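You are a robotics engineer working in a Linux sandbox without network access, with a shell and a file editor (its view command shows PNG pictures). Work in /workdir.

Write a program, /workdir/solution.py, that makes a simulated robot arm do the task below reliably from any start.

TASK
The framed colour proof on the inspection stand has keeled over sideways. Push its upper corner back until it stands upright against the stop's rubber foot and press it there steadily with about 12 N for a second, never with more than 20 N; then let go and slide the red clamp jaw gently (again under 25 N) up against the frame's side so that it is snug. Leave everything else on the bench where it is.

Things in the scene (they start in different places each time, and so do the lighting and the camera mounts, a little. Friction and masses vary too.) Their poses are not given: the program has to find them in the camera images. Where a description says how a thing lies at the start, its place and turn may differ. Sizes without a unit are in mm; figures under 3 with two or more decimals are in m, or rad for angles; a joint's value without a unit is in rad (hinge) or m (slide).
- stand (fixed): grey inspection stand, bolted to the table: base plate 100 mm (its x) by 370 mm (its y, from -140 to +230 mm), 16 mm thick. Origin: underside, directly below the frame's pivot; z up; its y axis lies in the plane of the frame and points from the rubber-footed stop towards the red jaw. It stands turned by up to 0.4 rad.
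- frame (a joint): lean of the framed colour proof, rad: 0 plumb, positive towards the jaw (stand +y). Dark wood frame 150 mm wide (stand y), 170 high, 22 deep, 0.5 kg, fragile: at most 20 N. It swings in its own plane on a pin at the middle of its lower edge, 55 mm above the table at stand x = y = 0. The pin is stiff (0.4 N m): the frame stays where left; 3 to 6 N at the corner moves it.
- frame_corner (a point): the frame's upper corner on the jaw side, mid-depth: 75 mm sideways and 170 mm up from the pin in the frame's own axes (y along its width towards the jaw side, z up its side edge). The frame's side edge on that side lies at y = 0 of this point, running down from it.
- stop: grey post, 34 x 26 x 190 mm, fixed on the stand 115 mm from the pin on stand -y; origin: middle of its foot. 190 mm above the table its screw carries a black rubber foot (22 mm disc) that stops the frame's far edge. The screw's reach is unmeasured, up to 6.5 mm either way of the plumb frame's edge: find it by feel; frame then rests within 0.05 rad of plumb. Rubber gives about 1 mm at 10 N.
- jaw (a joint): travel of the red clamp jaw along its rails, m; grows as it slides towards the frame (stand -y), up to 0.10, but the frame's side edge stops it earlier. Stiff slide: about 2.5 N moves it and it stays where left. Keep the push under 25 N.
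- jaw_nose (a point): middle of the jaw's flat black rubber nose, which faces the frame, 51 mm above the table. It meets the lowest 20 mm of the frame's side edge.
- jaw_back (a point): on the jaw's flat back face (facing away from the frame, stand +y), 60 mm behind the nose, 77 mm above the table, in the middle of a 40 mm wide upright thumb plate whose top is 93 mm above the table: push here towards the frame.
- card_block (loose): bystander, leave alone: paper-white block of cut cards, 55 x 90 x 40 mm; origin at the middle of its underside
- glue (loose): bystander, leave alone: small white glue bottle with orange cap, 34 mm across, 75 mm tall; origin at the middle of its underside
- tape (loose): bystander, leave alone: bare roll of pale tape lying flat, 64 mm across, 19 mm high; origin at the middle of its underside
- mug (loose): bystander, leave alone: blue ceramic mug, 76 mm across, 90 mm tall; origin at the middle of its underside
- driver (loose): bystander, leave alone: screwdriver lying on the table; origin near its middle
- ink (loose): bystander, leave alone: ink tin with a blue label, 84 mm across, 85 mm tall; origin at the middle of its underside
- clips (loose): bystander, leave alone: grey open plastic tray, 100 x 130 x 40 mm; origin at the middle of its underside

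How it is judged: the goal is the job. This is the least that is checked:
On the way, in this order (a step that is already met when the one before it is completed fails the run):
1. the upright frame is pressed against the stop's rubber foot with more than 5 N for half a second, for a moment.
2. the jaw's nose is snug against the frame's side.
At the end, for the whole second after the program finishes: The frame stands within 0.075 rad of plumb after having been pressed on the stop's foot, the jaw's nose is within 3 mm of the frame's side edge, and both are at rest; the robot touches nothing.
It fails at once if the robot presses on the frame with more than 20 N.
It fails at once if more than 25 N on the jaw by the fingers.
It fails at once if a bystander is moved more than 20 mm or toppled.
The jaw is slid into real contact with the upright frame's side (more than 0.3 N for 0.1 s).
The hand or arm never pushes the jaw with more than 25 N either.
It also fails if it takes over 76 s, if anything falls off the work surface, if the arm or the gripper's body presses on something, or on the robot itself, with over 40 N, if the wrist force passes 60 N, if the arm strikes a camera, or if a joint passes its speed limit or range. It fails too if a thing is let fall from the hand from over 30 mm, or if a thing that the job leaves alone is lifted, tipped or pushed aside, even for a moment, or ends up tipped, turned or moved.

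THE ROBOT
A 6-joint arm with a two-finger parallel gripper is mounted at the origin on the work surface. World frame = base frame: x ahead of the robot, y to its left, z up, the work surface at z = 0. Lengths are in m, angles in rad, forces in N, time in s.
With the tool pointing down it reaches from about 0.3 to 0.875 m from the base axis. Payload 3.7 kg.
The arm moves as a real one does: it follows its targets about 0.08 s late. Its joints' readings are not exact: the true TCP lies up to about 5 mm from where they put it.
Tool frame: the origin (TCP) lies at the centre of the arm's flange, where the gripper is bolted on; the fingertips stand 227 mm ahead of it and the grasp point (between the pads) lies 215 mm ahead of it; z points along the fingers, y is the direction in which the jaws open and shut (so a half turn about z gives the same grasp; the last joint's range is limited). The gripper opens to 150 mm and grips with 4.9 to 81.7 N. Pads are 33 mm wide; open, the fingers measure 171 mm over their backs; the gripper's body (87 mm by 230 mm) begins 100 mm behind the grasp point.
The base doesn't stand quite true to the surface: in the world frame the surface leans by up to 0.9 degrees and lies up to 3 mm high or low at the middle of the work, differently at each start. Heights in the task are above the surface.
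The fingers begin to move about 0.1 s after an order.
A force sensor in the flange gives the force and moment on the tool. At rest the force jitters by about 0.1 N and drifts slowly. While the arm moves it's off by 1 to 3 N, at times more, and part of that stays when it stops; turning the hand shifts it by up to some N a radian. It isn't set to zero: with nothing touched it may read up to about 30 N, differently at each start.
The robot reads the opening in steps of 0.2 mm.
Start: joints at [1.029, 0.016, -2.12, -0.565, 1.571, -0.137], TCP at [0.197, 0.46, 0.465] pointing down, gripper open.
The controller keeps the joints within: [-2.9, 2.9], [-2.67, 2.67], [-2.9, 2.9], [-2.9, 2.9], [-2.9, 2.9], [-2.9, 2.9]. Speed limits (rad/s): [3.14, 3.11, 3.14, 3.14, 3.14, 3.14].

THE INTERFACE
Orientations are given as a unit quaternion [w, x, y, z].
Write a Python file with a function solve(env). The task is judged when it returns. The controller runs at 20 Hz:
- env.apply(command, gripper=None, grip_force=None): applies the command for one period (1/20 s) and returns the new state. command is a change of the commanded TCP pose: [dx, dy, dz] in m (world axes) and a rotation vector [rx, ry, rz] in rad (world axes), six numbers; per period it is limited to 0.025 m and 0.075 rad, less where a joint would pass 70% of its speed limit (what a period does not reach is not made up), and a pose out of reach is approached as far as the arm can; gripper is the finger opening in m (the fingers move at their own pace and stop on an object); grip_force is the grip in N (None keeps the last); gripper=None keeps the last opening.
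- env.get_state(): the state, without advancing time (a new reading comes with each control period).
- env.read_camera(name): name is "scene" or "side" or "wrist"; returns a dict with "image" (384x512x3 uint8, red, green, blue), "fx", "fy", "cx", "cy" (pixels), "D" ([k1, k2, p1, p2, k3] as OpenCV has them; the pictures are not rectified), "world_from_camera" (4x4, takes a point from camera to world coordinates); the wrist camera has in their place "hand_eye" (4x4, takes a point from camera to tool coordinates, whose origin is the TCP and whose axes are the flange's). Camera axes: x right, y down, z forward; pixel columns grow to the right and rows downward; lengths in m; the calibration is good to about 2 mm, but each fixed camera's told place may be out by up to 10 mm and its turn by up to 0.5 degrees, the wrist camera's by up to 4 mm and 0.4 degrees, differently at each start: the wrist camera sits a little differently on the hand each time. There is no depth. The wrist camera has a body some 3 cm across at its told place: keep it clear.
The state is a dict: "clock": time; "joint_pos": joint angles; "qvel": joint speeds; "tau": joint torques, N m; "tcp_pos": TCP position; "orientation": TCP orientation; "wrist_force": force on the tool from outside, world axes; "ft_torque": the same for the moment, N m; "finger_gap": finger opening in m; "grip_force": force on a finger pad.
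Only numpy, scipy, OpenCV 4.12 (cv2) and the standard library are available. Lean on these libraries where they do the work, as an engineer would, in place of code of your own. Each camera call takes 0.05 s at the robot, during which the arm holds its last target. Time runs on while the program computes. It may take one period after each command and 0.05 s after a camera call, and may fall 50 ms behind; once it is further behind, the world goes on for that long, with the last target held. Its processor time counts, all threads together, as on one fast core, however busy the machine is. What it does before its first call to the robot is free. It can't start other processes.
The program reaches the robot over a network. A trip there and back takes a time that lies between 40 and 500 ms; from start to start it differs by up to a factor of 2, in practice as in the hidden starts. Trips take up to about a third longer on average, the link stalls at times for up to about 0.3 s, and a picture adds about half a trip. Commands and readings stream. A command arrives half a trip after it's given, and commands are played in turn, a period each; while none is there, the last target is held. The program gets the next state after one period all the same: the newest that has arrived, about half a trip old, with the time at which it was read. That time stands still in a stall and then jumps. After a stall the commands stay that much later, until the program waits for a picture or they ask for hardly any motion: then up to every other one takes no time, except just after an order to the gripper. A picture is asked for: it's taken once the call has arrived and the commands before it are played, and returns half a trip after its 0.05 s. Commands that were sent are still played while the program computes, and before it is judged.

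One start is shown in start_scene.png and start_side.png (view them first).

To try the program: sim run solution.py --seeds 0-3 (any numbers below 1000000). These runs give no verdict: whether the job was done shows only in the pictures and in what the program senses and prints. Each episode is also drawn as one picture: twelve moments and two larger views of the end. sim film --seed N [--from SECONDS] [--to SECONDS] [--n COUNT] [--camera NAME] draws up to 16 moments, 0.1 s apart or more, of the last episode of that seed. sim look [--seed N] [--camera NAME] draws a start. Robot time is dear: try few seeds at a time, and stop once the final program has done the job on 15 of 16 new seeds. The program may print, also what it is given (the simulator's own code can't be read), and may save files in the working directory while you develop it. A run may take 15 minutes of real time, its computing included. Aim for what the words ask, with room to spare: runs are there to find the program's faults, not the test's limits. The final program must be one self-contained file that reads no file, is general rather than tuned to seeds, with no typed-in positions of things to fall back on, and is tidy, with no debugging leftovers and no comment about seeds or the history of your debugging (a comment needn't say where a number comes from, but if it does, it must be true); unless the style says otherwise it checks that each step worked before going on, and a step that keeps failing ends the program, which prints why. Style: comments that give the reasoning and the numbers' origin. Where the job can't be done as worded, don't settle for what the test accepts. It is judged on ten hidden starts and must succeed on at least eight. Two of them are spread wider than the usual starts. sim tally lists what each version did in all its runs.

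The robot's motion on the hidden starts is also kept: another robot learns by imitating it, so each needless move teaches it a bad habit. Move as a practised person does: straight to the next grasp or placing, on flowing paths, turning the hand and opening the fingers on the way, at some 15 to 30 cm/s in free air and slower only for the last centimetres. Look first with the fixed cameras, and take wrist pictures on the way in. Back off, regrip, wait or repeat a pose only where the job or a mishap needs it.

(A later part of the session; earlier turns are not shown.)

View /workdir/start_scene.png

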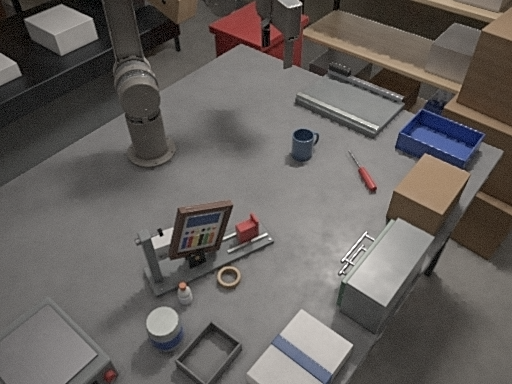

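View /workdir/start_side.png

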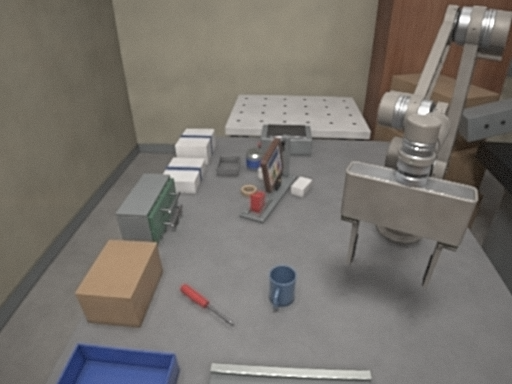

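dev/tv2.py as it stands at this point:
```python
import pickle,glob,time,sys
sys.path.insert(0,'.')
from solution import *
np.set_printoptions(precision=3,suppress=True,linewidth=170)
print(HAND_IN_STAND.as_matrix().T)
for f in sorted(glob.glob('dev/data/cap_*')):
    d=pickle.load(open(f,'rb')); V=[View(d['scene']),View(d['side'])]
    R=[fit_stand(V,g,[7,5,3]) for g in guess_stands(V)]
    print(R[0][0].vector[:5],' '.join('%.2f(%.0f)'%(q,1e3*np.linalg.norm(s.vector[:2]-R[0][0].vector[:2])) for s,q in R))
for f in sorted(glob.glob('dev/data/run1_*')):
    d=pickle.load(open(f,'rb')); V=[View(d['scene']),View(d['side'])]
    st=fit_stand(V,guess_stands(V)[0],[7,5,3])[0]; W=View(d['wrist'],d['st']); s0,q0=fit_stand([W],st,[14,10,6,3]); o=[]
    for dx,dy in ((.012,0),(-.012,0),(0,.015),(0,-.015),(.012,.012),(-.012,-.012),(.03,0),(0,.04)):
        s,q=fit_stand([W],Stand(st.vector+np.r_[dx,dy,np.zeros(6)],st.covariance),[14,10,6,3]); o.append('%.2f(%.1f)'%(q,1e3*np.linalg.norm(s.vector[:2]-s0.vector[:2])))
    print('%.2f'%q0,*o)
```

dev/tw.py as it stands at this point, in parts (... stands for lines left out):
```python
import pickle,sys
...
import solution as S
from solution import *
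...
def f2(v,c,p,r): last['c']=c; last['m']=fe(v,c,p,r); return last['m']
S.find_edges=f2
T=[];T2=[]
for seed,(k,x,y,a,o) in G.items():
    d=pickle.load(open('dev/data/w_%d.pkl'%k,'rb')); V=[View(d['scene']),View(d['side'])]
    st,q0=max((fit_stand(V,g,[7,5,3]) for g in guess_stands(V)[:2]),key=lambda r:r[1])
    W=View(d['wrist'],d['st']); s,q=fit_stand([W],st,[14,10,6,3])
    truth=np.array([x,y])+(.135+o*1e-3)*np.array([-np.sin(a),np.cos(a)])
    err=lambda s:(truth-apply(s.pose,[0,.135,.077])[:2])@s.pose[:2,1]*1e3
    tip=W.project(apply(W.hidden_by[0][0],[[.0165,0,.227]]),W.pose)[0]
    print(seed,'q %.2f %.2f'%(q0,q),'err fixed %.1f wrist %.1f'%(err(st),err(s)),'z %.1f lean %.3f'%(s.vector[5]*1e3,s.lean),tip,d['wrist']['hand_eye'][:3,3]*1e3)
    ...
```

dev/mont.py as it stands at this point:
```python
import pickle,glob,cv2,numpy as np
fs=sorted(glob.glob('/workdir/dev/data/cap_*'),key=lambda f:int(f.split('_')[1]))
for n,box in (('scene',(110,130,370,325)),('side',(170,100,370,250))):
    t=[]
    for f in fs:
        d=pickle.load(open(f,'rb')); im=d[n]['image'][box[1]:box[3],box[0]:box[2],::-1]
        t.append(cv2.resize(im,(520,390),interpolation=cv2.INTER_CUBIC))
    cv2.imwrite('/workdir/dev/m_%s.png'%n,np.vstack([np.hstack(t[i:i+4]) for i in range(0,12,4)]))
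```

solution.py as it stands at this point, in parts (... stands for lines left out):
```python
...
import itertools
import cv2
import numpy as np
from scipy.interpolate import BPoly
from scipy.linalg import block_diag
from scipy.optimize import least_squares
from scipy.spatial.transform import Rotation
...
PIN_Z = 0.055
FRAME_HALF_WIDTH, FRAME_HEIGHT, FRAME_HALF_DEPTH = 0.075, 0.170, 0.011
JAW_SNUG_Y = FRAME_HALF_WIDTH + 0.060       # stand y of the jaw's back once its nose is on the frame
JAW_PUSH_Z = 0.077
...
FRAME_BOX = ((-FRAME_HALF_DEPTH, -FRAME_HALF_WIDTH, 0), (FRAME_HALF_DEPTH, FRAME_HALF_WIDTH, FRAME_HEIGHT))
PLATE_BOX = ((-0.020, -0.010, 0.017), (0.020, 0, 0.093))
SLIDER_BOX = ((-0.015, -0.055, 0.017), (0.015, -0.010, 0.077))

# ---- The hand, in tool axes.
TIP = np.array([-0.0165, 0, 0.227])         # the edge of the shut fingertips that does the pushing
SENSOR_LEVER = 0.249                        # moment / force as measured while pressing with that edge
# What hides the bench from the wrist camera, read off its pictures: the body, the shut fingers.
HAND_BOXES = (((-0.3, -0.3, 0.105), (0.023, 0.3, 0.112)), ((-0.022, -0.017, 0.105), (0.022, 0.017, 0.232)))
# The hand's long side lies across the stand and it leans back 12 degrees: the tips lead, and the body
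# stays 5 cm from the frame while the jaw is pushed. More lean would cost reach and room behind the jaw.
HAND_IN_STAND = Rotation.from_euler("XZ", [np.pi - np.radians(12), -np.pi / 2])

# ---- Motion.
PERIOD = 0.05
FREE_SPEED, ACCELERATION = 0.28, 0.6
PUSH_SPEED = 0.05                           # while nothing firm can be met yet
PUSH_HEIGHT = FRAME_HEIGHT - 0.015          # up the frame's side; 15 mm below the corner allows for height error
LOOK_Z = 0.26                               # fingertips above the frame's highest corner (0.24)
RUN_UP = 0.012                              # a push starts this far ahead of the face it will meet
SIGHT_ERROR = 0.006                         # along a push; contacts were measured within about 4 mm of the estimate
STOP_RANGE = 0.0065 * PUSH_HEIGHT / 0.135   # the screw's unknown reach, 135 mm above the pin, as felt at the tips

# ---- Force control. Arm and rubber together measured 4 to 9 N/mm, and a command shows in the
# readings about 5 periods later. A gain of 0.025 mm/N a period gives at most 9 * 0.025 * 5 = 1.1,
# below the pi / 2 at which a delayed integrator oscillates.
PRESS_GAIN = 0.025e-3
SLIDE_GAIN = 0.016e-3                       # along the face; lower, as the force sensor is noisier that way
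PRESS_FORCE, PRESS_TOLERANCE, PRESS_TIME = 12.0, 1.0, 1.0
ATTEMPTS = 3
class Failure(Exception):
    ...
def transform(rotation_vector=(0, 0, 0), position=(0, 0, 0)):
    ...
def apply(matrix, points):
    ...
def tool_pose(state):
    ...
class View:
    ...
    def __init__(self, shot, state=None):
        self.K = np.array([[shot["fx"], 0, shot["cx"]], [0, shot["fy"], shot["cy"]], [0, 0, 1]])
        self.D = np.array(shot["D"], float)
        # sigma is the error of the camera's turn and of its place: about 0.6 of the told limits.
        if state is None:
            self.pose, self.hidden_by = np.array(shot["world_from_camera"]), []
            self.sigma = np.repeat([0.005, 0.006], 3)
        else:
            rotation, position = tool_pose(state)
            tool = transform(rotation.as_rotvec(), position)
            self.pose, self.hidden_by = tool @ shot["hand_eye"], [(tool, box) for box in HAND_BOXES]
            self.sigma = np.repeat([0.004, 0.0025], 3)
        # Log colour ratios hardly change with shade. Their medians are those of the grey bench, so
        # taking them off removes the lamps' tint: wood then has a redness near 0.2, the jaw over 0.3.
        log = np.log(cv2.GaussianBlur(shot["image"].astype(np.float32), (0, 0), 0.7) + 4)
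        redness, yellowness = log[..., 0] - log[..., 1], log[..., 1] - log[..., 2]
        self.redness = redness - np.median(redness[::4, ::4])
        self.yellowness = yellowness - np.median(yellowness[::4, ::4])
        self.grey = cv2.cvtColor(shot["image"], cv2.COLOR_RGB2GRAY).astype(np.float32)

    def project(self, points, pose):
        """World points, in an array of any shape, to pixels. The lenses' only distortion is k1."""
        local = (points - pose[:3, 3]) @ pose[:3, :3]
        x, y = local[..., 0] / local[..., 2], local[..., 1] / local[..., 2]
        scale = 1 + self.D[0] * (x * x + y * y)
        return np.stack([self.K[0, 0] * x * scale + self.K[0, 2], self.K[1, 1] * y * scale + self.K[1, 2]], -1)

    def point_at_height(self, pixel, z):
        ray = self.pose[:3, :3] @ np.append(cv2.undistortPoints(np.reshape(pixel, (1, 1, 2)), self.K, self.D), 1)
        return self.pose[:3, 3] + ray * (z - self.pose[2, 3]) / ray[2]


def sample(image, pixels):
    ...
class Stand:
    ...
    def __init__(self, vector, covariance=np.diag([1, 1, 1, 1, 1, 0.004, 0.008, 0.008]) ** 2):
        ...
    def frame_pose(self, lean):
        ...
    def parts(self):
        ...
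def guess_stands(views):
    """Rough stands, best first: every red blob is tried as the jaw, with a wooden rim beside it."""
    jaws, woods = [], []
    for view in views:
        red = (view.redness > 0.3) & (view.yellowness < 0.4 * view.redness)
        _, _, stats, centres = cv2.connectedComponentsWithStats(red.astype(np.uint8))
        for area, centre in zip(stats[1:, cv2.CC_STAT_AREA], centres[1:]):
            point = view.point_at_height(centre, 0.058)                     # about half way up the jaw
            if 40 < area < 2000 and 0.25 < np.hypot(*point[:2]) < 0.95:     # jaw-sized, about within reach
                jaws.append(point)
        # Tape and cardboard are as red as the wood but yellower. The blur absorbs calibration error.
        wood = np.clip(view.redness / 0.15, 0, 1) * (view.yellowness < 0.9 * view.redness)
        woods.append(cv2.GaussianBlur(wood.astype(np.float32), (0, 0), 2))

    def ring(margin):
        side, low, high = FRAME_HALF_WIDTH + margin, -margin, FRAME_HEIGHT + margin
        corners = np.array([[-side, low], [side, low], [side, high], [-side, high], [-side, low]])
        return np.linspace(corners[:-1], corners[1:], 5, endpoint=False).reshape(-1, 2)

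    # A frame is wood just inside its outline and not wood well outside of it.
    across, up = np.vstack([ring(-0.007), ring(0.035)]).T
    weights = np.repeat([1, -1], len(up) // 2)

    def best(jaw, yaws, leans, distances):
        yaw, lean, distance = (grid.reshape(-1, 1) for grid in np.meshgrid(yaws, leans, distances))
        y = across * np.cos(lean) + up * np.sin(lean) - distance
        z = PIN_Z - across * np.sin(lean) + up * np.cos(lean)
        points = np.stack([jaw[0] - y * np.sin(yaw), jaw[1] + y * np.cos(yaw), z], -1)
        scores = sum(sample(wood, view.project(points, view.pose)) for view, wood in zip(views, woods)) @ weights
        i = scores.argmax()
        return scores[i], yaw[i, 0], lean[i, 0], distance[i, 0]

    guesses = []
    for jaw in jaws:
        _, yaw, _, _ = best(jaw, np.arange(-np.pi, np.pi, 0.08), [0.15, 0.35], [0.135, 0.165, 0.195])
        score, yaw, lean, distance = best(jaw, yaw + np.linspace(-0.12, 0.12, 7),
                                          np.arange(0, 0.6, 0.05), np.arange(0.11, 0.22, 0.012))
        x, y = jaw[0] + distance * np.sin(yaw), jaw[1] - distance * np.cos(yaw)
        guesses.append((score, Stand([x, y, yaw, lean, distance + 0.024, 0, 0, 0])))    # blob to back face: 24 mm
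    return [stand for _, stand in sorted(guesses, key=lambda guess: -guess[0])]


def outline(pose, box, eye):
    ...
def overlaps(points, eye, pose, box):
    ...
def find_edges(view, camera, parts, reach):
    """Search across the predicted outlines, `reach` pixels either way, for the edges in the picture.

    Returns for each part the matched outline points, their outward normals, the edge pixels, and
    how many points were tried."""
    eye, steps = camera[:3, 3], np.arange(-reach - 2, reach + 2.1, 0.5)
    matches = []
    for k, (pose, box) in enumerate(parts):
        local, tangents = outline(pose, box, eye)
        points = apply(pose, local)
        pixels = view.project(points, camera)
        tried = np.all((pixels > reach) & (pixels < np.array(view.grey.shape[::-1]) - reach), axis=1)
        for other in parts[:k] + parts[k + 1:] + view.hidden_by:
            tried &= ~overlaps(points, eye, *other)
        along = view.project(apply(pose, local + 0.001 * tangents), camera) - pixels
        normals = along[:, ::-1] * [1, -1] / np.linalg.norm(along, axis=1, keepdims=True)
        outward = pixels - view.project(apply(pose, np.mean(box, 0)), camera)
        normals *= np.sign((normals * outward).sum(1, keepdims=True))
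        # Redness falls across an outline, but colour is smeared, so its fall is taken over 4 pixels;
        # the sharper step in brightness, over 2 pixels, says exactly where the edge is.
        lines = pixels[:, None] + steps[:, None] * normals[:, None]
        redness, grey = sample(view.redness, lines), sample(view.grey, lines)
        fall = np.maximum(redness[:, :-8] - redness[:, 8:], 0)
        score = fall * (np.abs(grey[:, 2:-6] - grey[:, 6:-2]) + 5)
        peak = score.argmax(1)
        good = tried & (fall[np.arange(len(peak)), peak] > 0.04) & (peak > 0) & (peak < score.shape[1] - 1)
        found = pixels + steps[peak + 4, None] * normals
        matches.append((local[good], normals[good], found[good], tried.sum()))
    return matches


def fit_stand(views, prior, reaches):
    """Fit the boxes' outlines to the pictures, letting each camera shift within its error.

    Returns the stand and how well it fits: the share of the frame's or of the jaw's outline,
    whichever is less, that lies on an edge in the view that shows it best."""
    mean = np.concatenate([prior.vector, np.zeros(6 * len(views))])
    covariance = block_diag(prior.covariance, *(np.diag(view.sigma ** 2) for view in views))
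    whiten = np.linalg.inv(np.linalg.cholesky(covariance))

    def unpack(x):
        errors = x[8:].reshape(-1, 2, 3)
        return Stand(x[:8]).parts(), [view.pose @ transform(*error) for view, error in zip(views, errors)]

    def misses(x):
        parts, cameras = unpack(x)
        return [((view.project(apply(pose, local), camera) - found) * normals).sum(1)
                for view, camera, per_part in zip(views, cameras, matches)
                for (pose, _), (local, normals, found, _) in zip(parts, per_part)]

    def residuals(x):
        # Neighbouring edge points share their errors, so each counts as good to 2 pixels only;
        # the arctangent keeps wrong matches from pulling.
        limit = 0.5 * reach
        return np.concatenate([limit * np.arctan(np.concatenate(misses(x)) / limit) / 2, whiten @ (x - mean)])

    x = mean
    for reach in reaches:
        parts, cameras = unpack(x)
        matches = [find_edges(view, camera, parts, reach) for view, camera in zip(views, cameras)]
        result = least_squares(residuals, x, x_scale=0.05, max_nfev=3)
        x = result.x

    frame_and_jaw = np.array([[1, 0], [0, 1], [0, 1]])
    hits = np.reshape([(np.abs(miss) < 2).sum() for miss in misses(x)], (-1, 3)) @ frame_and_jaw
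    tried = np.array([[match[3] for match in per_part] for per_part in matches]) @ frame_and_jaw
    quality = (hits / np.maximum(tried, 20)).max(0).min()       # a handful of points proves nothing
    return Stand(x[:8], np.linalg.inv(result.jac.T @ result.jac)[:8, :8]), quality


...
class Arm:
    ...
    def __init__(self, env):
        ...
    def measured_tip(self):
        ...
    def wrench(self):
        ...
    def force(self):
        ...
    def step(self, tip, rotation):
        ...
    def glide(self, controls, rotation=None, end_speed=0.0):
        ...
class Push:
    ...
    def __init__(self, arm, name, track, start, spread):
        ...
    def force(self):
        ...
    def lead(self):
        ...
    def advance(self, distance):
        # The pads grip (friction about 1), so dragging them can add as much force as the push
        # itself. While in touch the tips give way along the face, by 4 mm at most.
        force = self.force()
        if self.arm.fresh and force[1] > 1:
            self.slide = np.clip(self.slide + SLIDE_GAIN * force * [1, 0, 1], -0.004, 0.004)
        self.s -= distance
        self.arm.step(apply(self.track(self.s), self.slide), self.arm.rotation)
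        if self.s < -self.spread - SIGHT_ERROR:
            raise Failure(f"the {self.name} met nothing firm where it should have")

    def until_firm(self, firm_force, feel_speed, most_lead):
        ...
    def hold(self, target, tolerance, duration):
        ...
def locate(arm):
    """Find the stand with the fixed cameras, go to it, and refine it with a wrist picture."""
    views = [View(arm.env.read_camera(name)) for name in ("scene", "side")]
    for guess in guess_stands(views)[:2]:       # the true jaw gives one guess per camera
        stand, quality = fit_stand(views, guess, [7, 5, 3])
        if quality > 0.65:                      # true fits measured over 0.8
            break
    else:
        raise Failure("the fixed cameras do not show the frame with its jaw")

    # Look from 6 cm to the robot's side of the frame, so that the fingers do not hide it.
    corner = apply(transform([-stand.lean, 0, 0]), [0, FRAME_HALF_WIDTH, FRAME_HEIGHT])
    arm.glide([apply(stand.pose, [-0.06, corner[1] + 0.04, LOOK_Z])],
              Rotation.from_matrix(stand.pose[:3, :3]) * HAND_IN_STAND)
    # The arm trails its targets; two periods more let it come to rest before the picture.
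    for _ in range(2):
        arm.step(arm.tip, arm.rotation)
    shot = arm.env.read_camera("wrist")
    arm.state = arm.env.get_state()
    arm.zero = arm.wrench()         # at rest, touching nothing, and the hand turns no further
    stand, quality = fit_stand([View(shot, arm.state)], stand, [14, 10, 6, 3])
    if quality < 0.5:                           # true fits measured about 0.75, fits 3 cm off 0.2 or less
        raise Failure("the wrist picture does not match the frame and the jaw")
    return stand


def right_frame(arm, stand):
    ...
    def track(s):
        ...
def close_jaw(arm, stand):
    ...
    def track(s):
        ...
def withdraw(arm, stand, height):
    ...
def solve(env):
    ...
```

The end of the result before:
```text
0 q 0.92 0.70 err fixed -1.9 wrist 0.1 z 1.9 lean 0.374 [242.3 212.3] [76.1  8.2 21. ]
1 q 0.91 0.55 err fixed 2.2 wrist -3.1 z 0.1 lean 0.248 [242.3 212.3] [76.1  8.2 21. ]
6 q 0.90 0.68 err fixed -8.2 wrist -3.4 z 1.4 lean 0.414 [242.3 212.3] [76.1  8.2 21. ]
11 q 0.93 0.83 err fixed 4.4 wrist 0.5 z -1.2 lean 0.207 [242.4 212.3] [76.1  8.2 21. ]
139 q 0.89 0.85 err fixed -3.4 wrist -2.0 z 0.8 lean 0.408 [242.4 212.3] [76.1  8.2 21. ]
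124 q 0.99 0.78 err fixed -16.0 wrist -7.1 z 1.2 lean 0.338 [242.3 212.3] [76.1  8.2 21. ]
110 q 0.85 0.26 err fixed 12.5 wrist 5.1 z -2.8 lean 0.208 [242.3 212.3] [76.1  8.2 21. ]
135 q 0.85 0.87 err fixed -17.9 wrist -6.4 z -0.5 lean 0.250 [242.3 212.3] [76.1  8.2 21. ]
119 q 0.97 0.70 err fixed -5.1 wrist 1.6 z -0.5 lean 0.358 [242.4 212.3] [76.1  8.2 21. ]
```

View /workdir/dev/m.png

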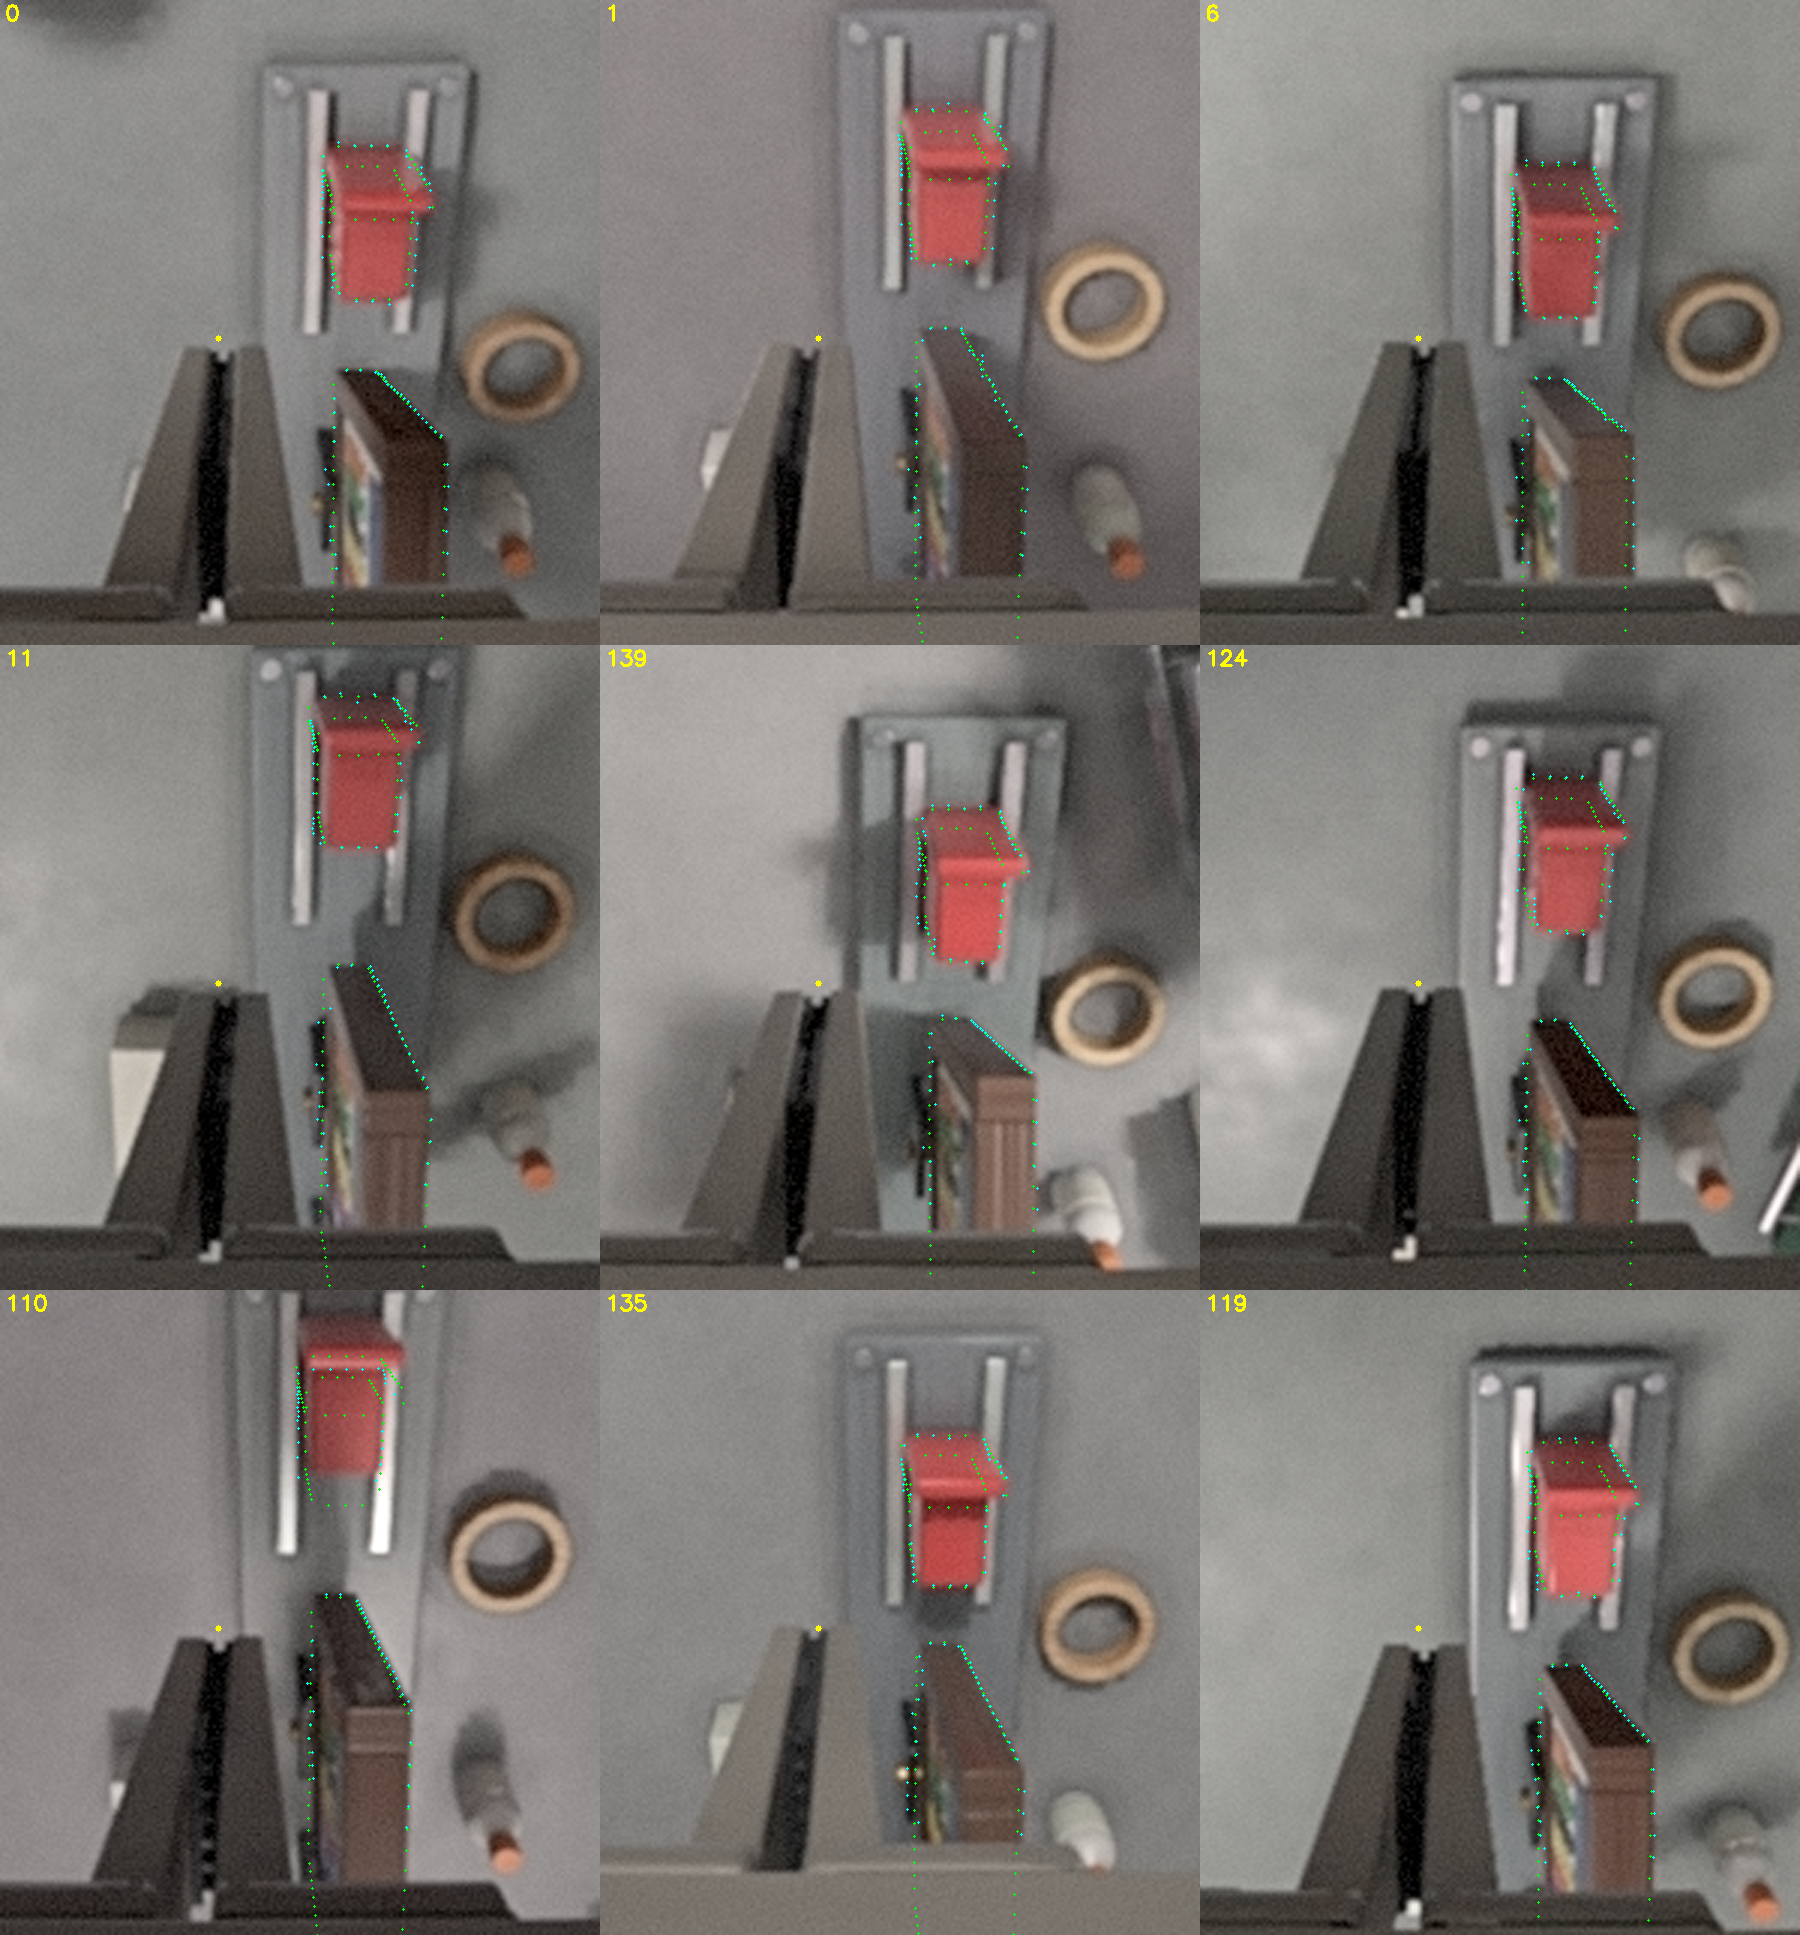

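```bash
cd /workdir; python3 - <<'E'
s=open('solution.py').read()
def rep(a,b):
    global s
    assert s.count(a)==1,a
    s=s.replace(a,b)
rep('''        # sigma is the error of the camera's turn and of its place: about 0.6 of the told limits.
''','''        # sigma is the error of the camera's turn and of its place. A fixed camera's is put at the told
        # limits, since the arm's own error adds to it; the wrist camera's at 0.6 of them.
''')
rep("np.repeat([0.005, 0.006], 3)","np.repeat([0.009, 0.010], 3)")
rep('''        # the sharper step in brightness, over 2 pixels, says exactly where the edge is.
''','''        # the sharper step in brightness, over 2 pixels, says exactly where the edge is. Redness is
        # capped so that edges between the jaw's own faces do not count.
''')
rep("redness, grey = sample(view.redness, lines), sample","redness, grey = np.minimum(sample(view.redness, lines), 0.45), sample")
rep("[14, 10, 6, 3]","[22, 14, 8, 4, 3]")
rep('''            if 40 < area < 2000 and 0.25 < np.hypot(*point[:2]) < 0.95:     # jaw-sized, about within reach
''','''            if 40 < area < 2000 and 0.25 < np.hypot(*point[:2]) < 0.95:     # jaw-sized, about within reach
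''')
open('solution.py','w').write(s)
E
sed -i 's/\[14,10,6,3\]/[22,14,8,4,3]/g' dev/tw.py
cat >> dev/tw.py <<'E'
import glob,time
print('perturbed')
for f in sorted(glob.glob('dev/data/w_*')):
    d=pickle.load(open(f,'rb')); V=[View(d['scene']),View(d['side'])]
    R=[fit_stand(V,g,[7,5,3]) for g in guess_stands(V)]; st=max(R[:2],key=lambda r:r[1])[0]
    W=View(d['wrist'],d['st']); t=time.process_time(); s0,q0=fit_stand([W],st,[22,14,8,4,3]); t=time.process_time()-t; o=[]
    for dx,dy in ((.015,0),(-.015,0),(0,.02),(0,-.02),(.015,.018),(-.015,-.018),(.015,-.018),(-.015,.018)):
        v=st.vector.copy(); v[:2]=s0.vector[:2]+s0.pose[:2,:2]@[dx,dy]
        s,q=fit_stand([W],Stand(v,st.covariance),[22,14,8,4,3]); o.append('%.2f(%.1f)'%(q,1e3*np.linalg.norm(s.vector[:2]-s0.vector[:2])))
    print(f[-8:-4],'%.2fs %.2f'%(t,q0),*o,'|',' '.join('%.2f'%q for s,q in R))
E
OMP_NUM_THREADS=1 OPENBLAS_NUM_THREADS=1 python3 dev/tw.py
```

```text
0 q 0.96 0.70 err fixed 1.1 wrist 0.7 z 2.0 lean 0.375 [242.3 212.3] [76.1  8.2 21. ]
1 q 0.90 0.71 err fixed 0.1 wrist -4.7 z 1.4 lean 0.249 [242.3 212.3] [76.1  8.2 21. ]
6 q 0.92 0.68 err fixed -12.4 wrist -3.4 z 1.7 lean 0.414 [242.3 212.3] [76.1  8.2 21. ]
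11 q 0.93 0.83 err fixed 0.0 wrist -1.1 z -0.2 lean 0.207 [242.4 212.3] [76.1  8.2 21. ]
139 q 0.90 0.80 err fixed -6.0 wrist -1.3 z 0.9 lean 0.409 [242.4 212.3] [76.1  8.2 21. ]
124 q 0.99 0.78 err fixed -18.6 wrist -5.7 z 1.2 lean 0.345 [242.3 212.3] [76.1  8.2 21. ]
110 q 0.88 0.79 err fixed 3.8 wrist -0.3 z 1.4 lean 0.223 [242.3 212.3] [76.1  8.2 21. ]
135 q 0.87 0.86 err fixed -22.5 wrist -7.7 z 1.6 lean 0.248 [242.3 212.3] [76.1  8.2 21. ]
119 q 0.96 0.60 err fixed -6.8 wrist 2.5 z 0.4 lean 0.360 [242.4 212.3] [76.1  8.2 21. ]
perturbed
4251 0.19s 0.83 0.78(2.0) 0.83(1.5) 0.80(1.8) 0.83(2.3) 0.83(1.7) 0.85(2.0) 0.78(3.3) 0.85(2.5) | 0.93 0.93 0.32 0.46 0.50 0.35 0.00
4304 0.17s 0.71 0.67(1.2) 0.64(2.4) 0.60(2.1) 0.63(1.2) 0.57(1.5) 0.67(2.3) 0.61(1.7) 0.62(3.2) | 0.90 0.90 0.41 0.24 0.31 0.25 0.01
4385 0.17s 0.86 0.85(1.6) 0.88(2.2) 0.88(0.7) 0.85(3.2) 0.85(0.8) 0.85(3.2) 0.85(2.8) 0.88(1.6) | 0.35 0.87 0.86 0.22 0.31 0.17
4645 0.14s 0.68 0.73(2.9) 0.72(1.9) 0.68(1.0) 0.70(3.5) 0.73(2.1) 0.72(4.0) 0.71(3.9) 0.68(0.8) | 0.92 0.92 0.43 0.29 0.28 0.05 0.19
5431 0.16s 0.78 0.88(2.2) 0.75(1.5) 0.82(0.7) 0.78(3.4) 0.82(1.7) 0.72(3.1) 0.75(3.9) 0.78(1.3) | 0.99 0.97 0.37 0.52 0.25 0.47 0.30
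5517 0.16s 0.79 0.71(1.0) 0.83(2.3) 0.81(2.3) 0.74(1.3) 0.74(2.0) 0.79(2.2) 0.79(1.5) 0.86(3.4) | 0.88 0.88 0.30 0.27 0.32 0.51 0.00
5870 0.12s 0.70 0.72(1.2) 0.70(1.2) 0.70(2.5) 0.70(2.7) 0.70(2.4) 0.70(2.3) 0.68(2.6) 0.72(2.7) | 0.94 0.96 0.09 0.30 0.38 0.46 0.24 0.31 0.05
6232 0.09s 0.60 0.75(1.7) 0.65(1.3) 0.72(1.5) 0.70(3.4) 0.65(1.9) 0.72(3.0) 0.65(3.6) 0.68(1.1) | 0.96 0.95 0.16 0.40 0.18 0.17 0.00
6720 0.10s 0.80 0.80(1.5) 0.80(1.0) 0.78(1.9) 0.80(2.7) 0.80(2.0) 0.80(2.6) 0.80(3.0) 0.82(2.2) | 0.88 0.90 0.32 0.22 0.33 0.11
```

```bash
cd /workdir; python3 - <<'E'
s=open('solution.py').read()
def rep(a,b):
    global s
    assert s.count(a)==1,a
    s=s.replace(a,b)
rep('''# What hides the bench''','''PAD_END = np.array([0.0117, 0, 0.227])      # where the black pads' end shows, on average, in wrist pictures
# What hides the bench''')
rep('''        # sigma is the error of the camera's turn''','''        self.grey = cv2.cvtColor(shot["image"], cv2.COLOR_RGB2GRAY).astype(np.float32)
        self.landmarks = []
        # sigma is the error of the camera's turn''')
rep('''np.median(yellowness[::4, ::4])
        self.grey = cv2.cvtColor(shot["image"], cv2.COLOR_RGB2GRAY).astype(np.float32)
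''','''np.median(yellowness[::4, ::4])

    def find_pads(self, point):
        """Take the end of the shut pads as a landmark: it shows how the camera really sits on the hand."""
        # The pads are a black stripe 7 pixels wide that runs up the picture and ends.
        template = np.ones((15, 15), np.float32)
        template[7:, 4:11] = 0
        window = (35, 35)       # leaves 10 pixels either way; the told errors allow about 8
        centre = self.project(point, self.pose).round()
        patch = cv2.getRectSubPix(np.log(self.grey + 4), window, tuple(centre))
        _, score, _, place = cv2.minMaxLoc(cv2.matchTemplate(patch, template, cv2.TM_CCOEFF_NORMED))
        self.score = score
        if score > 0.5:
            self.landmarks.append((point, centre + place - 10))
''')
rep('''            self.sigma = np.repeat([0.004, 0.0025], 3)
''','''            self.sigma = np.repeat([0.004, 0.0025], 3)
            self.find_pads(apply(tool, PAD_END))
''')
rep('''    def misses(x):
        parts, cameras = unpack(x)
        return''','''    def misses(parts, cameras):
        return''')
rep('''        # the arctangent keeps wrong matches from pulling.
        limit = 0.5 * reach
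        return np.concatenate([limit * np.arctan(np.concatenate(misses(x)) / limit) / 2, whiten @ (x - mean)])
''','''        # the arctangent keeps wrong matches from pulling. A landmark is good to 1 pixel.
        (parts, cameras), limit = unpack(x), 0.5 * reach
        edges = limit * np.arctan(np.concatenate(misses(parts, cameras)) / limit) / 2
        marks = [view.project(point, camera) - pixel
                 for view, camera in zip(views, cameras) for point, pixel in view.landmarks]
        return np.concatenate([edges, *marks, whiten @ (x - mean)])
''')
rep("for miss in misses(x)]","for miss in misses(*unpack(x))]")
open('solution.py','w').write(s)
t=open('dev/tw.py').read()
t=t.replace(",tip,d['wrist']['hand_eye'][:3,3]*1e3)",",'%.2f'%W.score,W.landmarks[0][1]-W.project(W.landmarks[0][0],W.pose),'lat %.1f'%((truth-apply(s.pose,[0,.135,.077])[:2])@s.pose[:2,0]*1e3)); tip=W.landmarks[0][1]")
t=t[:t.index('import glob,time')]
open('dev/tw.py','w').write(t)
E
OMP_NUM_THREADS=1 OPENBLAS_NUM_THREADS=1 python3 dev/tw.py
```

View /workdir/dev/m.png

```text
0 q 0.96 0.72 err fixed 1.1 wrist -0.5 z 1.9 lean 0.375 0.78 [-0.4  2.4] lat -1.2
1 q 0.90 0.67 err fixed 0.1 wrist -4.3 z 1.0 lean 0.248 0.84 [-4.4  0.4] lat -3.3
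6 q 0.92 0.72 err fixed -12.4 wrist -2.2 z 1.6 lean 0.415 0.75 [0.6 0.4] lat 0.5
11 q 0.93 0.78 err fixed 0.0 wrist -2.0 z -0.8 lean 0.207 0.82 [1.6 1.4] lat 1.4
139 q 0.90 0.80 err fixed -6.0 wrist -2.7 z 1.0 lean 0.409 0.81 [-1.4  2.4] lat -3.2
124 q 0.99 0.82 err fixed -18.6 wrist -5.8 z 1.1 lean 0.342 0.81 [-0.4  1.4] lat -0.8
110 q 0.88 0.83 err fixed 3.8 wrist -2.3 z 1.2 lean 0.222 0.80 [-0.4  2.4] lat 1.9
135 q 0.87 0.85 err fixed -22.5 wrist -4.3 z 1.9 lean 0.249 0.84 [-2.4 -2.6] lat -0.9
119 q 0.96 0.68 err fixed -6.8 wrist -0.4 z -0.0 lean 0.360 0.77 [1.6 5.4] lat -0.7
```

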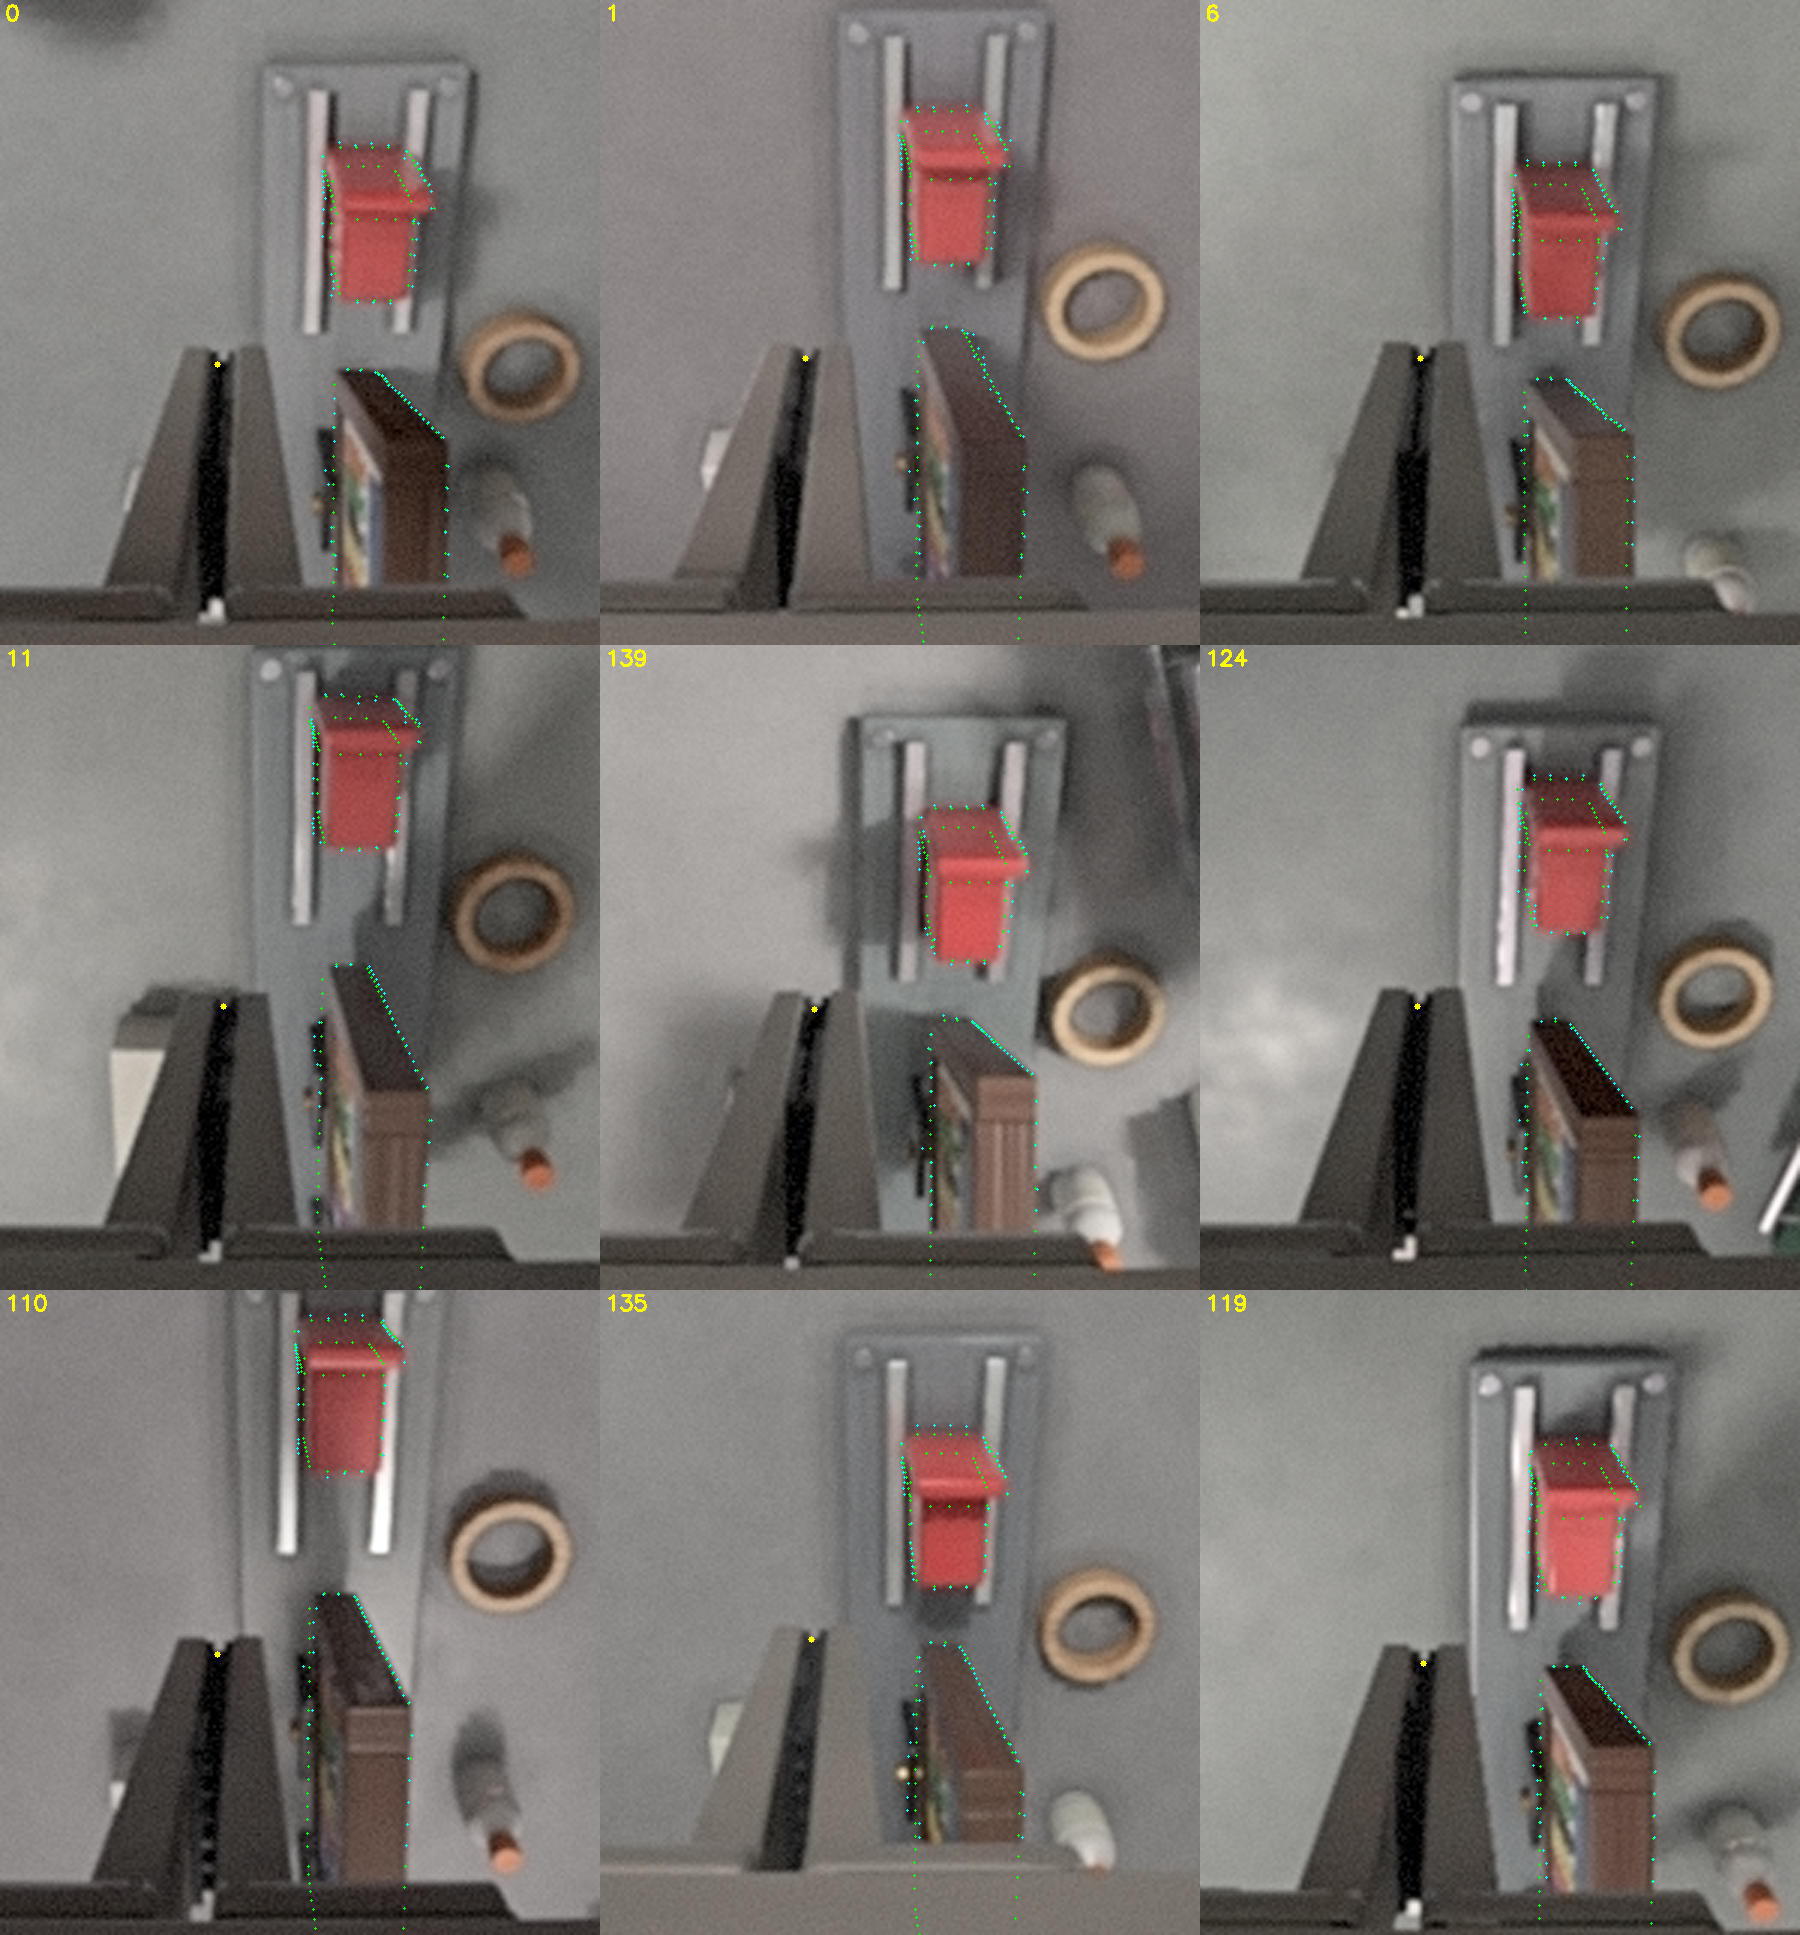

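```bash
cd /workdir; sed -i 's/PAD_END = np.array(\[0.0117/PAD_END = np.array([0.0106/' solution.py; cat > dev/tc.py <<'E'
import pickle,glob,numpy as np
src=open('solution.py').read().replace("return [stand for _, stand in sorted(guesses, key=lambda guess: -guess[0])]","return sorted(guesses, key=lambda guess: -guess[0])")
D=[pickle.load(open(f,'rb')) for f in sorted(glob.glob('dev/data/w_*')+glob.glob('dev/data/cap_*'))]
truth={}
for k in ('0.9','0.8','0.7','0.6'):
    g={}; exec(src.replace("view.yellowness < 0.9 *","view.yellowness < %s *"%k),g); o=[]
    for i,d in enumerate(D):
        V=[g['View'](d['scene']),g['View'](d['side'])]; G=g['guess_stands'](V)
        if i not in truth: truth[i]=max((g['fit_stand'](V,s,[7,5,3]) for _,s in G[:2]),key=lambda r:r[1])[0].vector
        ok=[np.linalg.norm(s.vector[:2]-truth[i][:2])<.05 and abs(s.vector[2]-truth[i][2])<.2 for _,s in G]
        o.append('%.0f/%.0f'%(max([a for (a,_),b in zip(G,ok) if b]+[0]),max(a for (a,_),b in zip(G,ok) if not b)))
    print(k,*o)
E
OMP_NUM_THREADS=1 OPENBLAS_NUM_THREADS=1 python3 dev/tc.py
```

```text
0.9 19/12 17/11 17/10 12/9 16/9 18/10 18/12 16/9 21/10 12/10 23/12 12/10 17/10 12/9 10/13 16/9 10/9 15/12 19/12 24/13 24/9
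0.8 19/12 17/9 17/10 12/9 16/9 18/10 18/11 15/8 20/10 12/10 23/12 12/10 17/10 12/9 10/7 15/8 10/9 15/10 19/12 24/13 23/7
0.7 19/12 17/9 15/10 11/9 16/9 17/10 17/11 14/9 19/10 12/9 23/11 12/10 15/10 11/9 10/7 14/9 10/9 14/9 19/12 23/13 22/7
0.6 18/12 16/9 13/10 10/9 15/9 16/10 17/12 13/9 16/10 12/10 22/11 11/10 13/10 10/9 10/8 13/9 9/9 14/9 18/12 21/12 21/7
```

```bash
cd /workdir; python3 - <<'E'
s=open('solution.py').read()
def rep(a,b):
    global s
    assert s.count(a)==1,a
    s=s.replace(a,b)
rep("jaws, woods = [], []","jaws, woods, reds = [], [], []")
rep('''        red = (view.redness > 0.3) & (view.yellowness < 0.4 * view.redness)
        _, _, stats, centres = cv2.connectedComponentsWithStats(red.astype(np.uint8))
''','''        red = ((view.redness > 0.3) & (view.yellowness < 0.4 * view.redness)).astype(np.uint8)
        reds.append(cv2.dilate(red, np.ones((11, 11))))
        _, _, stats, centres = cv2.connectedComponentsWithStats(red)
''')
rep("but yellower. The blur absorbs calibration error.","but yellower.")
rep("view.yellowness < 0.9 *","view.yellowness < 0.8 *")
rep('''    jaws, woods, reds = [], [], []
''','''    jaws, woods, reds = [], [], []      # the masks are widened and blurred to absorb calibration error
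''')
rep('''        x, y = jaw[0] + distance''','''        # A true rim scores 10 to 25 and clutter up to 13, but red things off the bench show in one view only.
        score += 8 * all(sample(red, view.project(jaw[None, None], view.pose)) for view, red in zip(views, reds))
        x, y = jaw[0] + distance''')
rep('''guess_stands(views)[:2]:       # the true jaw gives one guess per camera''','''guess_stands(views)[:3]:''')
rep("if quality > 0.65:                      # true fits measured over 0.8","if quality > 0.7:       # true fits measured over 0.8")
rep("if quality < 0.5:                           # true fits measured about 0.75, fits 3 cm off 0.2 or less","if quality < 0.45:          # true fits measured 0.55 to 0.9, fits 3 cm off about 0.2 or less")
rep("        self.score = score\n","")
rep("        if score > 0.5:\n","        if score > 0.5:         # true matches measured about 0.8\n")
rep("SIGHT_ERROR = 0.006                         # along a push; contacts were measured within about 4 mm of the estimate","SIGHT_ERROR = 0.005                         # along a push; the jaw's end was felt within that of the estimate")
rep("if self.s < -self.spread - SIGHT_ERROR:","if self.s < -self.spread - 2 * SIGHT_ERROR:")
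open('solution.py','w').write(s)
E
sed -i "s/('0.9','0.8','0.7','0.6')/('0.8',)/" dev/tc.py; OMP_NUM_THREADS=1 OPENBLAS_NUM_THREADS=1 python3 dev/tc.py
# fault injection: first frame attempt 35 mm to the side, first jaw attempt 45 mm to the side
(cat solution.py dev/tail.py; cat <<'E'
_rf,_cj=right_frame,close_jaw; _n=[0,0]
def _off(stand,d):
    v=stand.vector.copy(); v[:2]+=stand.pose[:2,0]*d; return Stand(v)
def right_frame(arm,stand):
    _n[0]+=1; _rf(arm,_off(stand,-.04) if _n[0]==1 else stand)
def close_jaw(arm,stand):
    _n[1]+=1; _cj(arm,_off(stand,-.042) if _n[1]==1 else stand)
E
) > dev/fault.py;  cat solution.py dev/tail.py > dev/logged.py; rm dev/data/log_*; sim run dev/fault.py --seeds 3; sim run dev/logged.py --seeds 110,135,114
```

```text
0.8 27/13 25/9 25/10 20/9 24/9 26/10 26/13 23/8 28/10 20/10 31/19 20/10 25/10 20/9 18/7 23/8 18/9 23/10 27/13 32/13 31/13
seed 3: ran (35.33 s)
  peaks (forces smoothed over 0.04 s; joint_speed as a share of its limit): {'wrist_N': 11.78, 'joint_speed': 0.32}
  printed:
    fit 2 [0.5628, -0.0544, 0.0663, 0.1816, 0.1907, -0.0002] 0.86
    fit 1 [0.561, -0.0572, 0.0676, 0.1964, 0.191, 0.0006] 0.78
    right_frame, attempt 1 of 3: the frame met nothing firm where it should have
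    fit 2 [0.5628, -0.0549, 0.0655, 0.1754, 0.1894, -0.0003] 0.85
    fit 1 [0.5602, -0.0581, 0.0647, 0.1908, 0.1908, 0.0004] 0.85
    frame: held with 11.7 N, -3.7 mm from its nominal place
    close_jaw, attempt 1 of 3: the jaw met nothing firm where it should have
    fit 2 [0.5614, -0.0495, 0.0567, -0.0334, 0.1896, -0.0006] 0.79
    fit 1 [0.5613, -0.0587, 0.0701, -0.0125, 0.1926, 0.0012] 0.86
    jaw: held with 7.8 N, -1.5 mm from its nominal place
    The frame is upright and the jaw is snug.
    locate@0.3 solve@2.5 right_frame@2.8 until_firm@3.5 withdraw@10.6 locate@11.7 solve@12.5 right_frame@12.7 until_firm@13.5 hold@18.1 close_jaw@20.2 until_firm@21.4 withdraw@26.1 locate@27.7 solve@28.4 close_jaw@28.7 until_firm@29.9 hold@32.8 withdraw@33.1
    end lean -0.055 jaw 0.1249 q 0.76
seed 3 drawn, picture: /workdir/pics/film_39_3.png
1 run
seed 110: ran (16.25 s, 0.05 s of it while the program computed)
  peaks (forces smoothed over 0.04 s; joint_speed as a share of its limit): {'wrist_N': 11.82, 'joint_speed': 0.24}
  printed:
    fit 2 [0.6089, 0.0138, -0.0051, 0.2015, 0.2045, 0.0006] 0.88
    fit 1 [0.6006, 0.0196, -0.0004, 0.2196, 0.2045, 0.0014] 0.76
    frame: held with 11.8 N, +3.3 mm from its nominal place
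    jaw: held with 7.6 N, -1.5 mm from its nominal place
    The frame is upright and the jaw is snug.
    locate@0.4 solve@2.5 right_frame@3.0 until_firm@3.8 hold@6.8 close_jaw@9.2 until_firm@10.4 hold@13.7 withdraw@14.0
    end lean -0.038 jaw 0.1268 q 0.95
seed 135: ran (17.82 s)
  peaks (forces smoothed over 0.04 s; joint_speed as a share of its limit): {'wrist_N': 12.02, 'joint_speed': 0.34}
  printed:
    fit 2 [0.5745, -0.0455, 0.3852, 0.2282, 0.1753, -0.0006] 0.86
    fit 1 [0.5748, -0.065, 0.3913, 0.2557, 0.1789, 0.002] 0.83
    frame: held with 11.9 N, -6.9 mm from its nominal place
    jaw: held with 6.7 N, -3.6 mm from its nominal place
    The frame is upright and the jaw is snug.
    locate@0.3 solve@2.5 right_frame@2.8 until_firm@3.6 hold@8.8 close_jaw@10.7 until_firm@11.9 hold@14.9 withdraw@15.7
    end lean -0.001 jaw 0.1344 q 0.51
seed 114: ran (16.02 s)
  peaks (forces smoothed over 0.04 s; joint_speed as a share of its limit): {'wrist_N': 12.1, 'joint_speed': 0.32}
  printed:
    fit 2 [0.4538, -0.0456, 0.1558, 0.3152, 0.1912, 0.0005] 0.92
    fit 1 [0.4525, -0.0573, 0.1621, 0.323, 0.1921, 0.0006] 0.92
    frame: held with 11.9 N, -0.5 mm from its nominal place
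    jaw: held with 9.4 N, -3.7 mm from its nominal place
    The frame is upright and the jaw is snug.
    locate@0.3 solve@2.2 right_frame@2.4 until_firm@3.3 hold@7.2 close_jaw@9.1 until_firm@10.3 hold@13.5 withdraw@13.8
    end lean -0.006 jaw 0.1267 q 0.82
seed 110 drawn, picture: /workdir/pics/film_42_110.png
seed 114 drawn, picture: /workdir/pics/film_42_114.png
seed 135 drawn, picture: /workdir/pics/film_42_135.png
3 run
```

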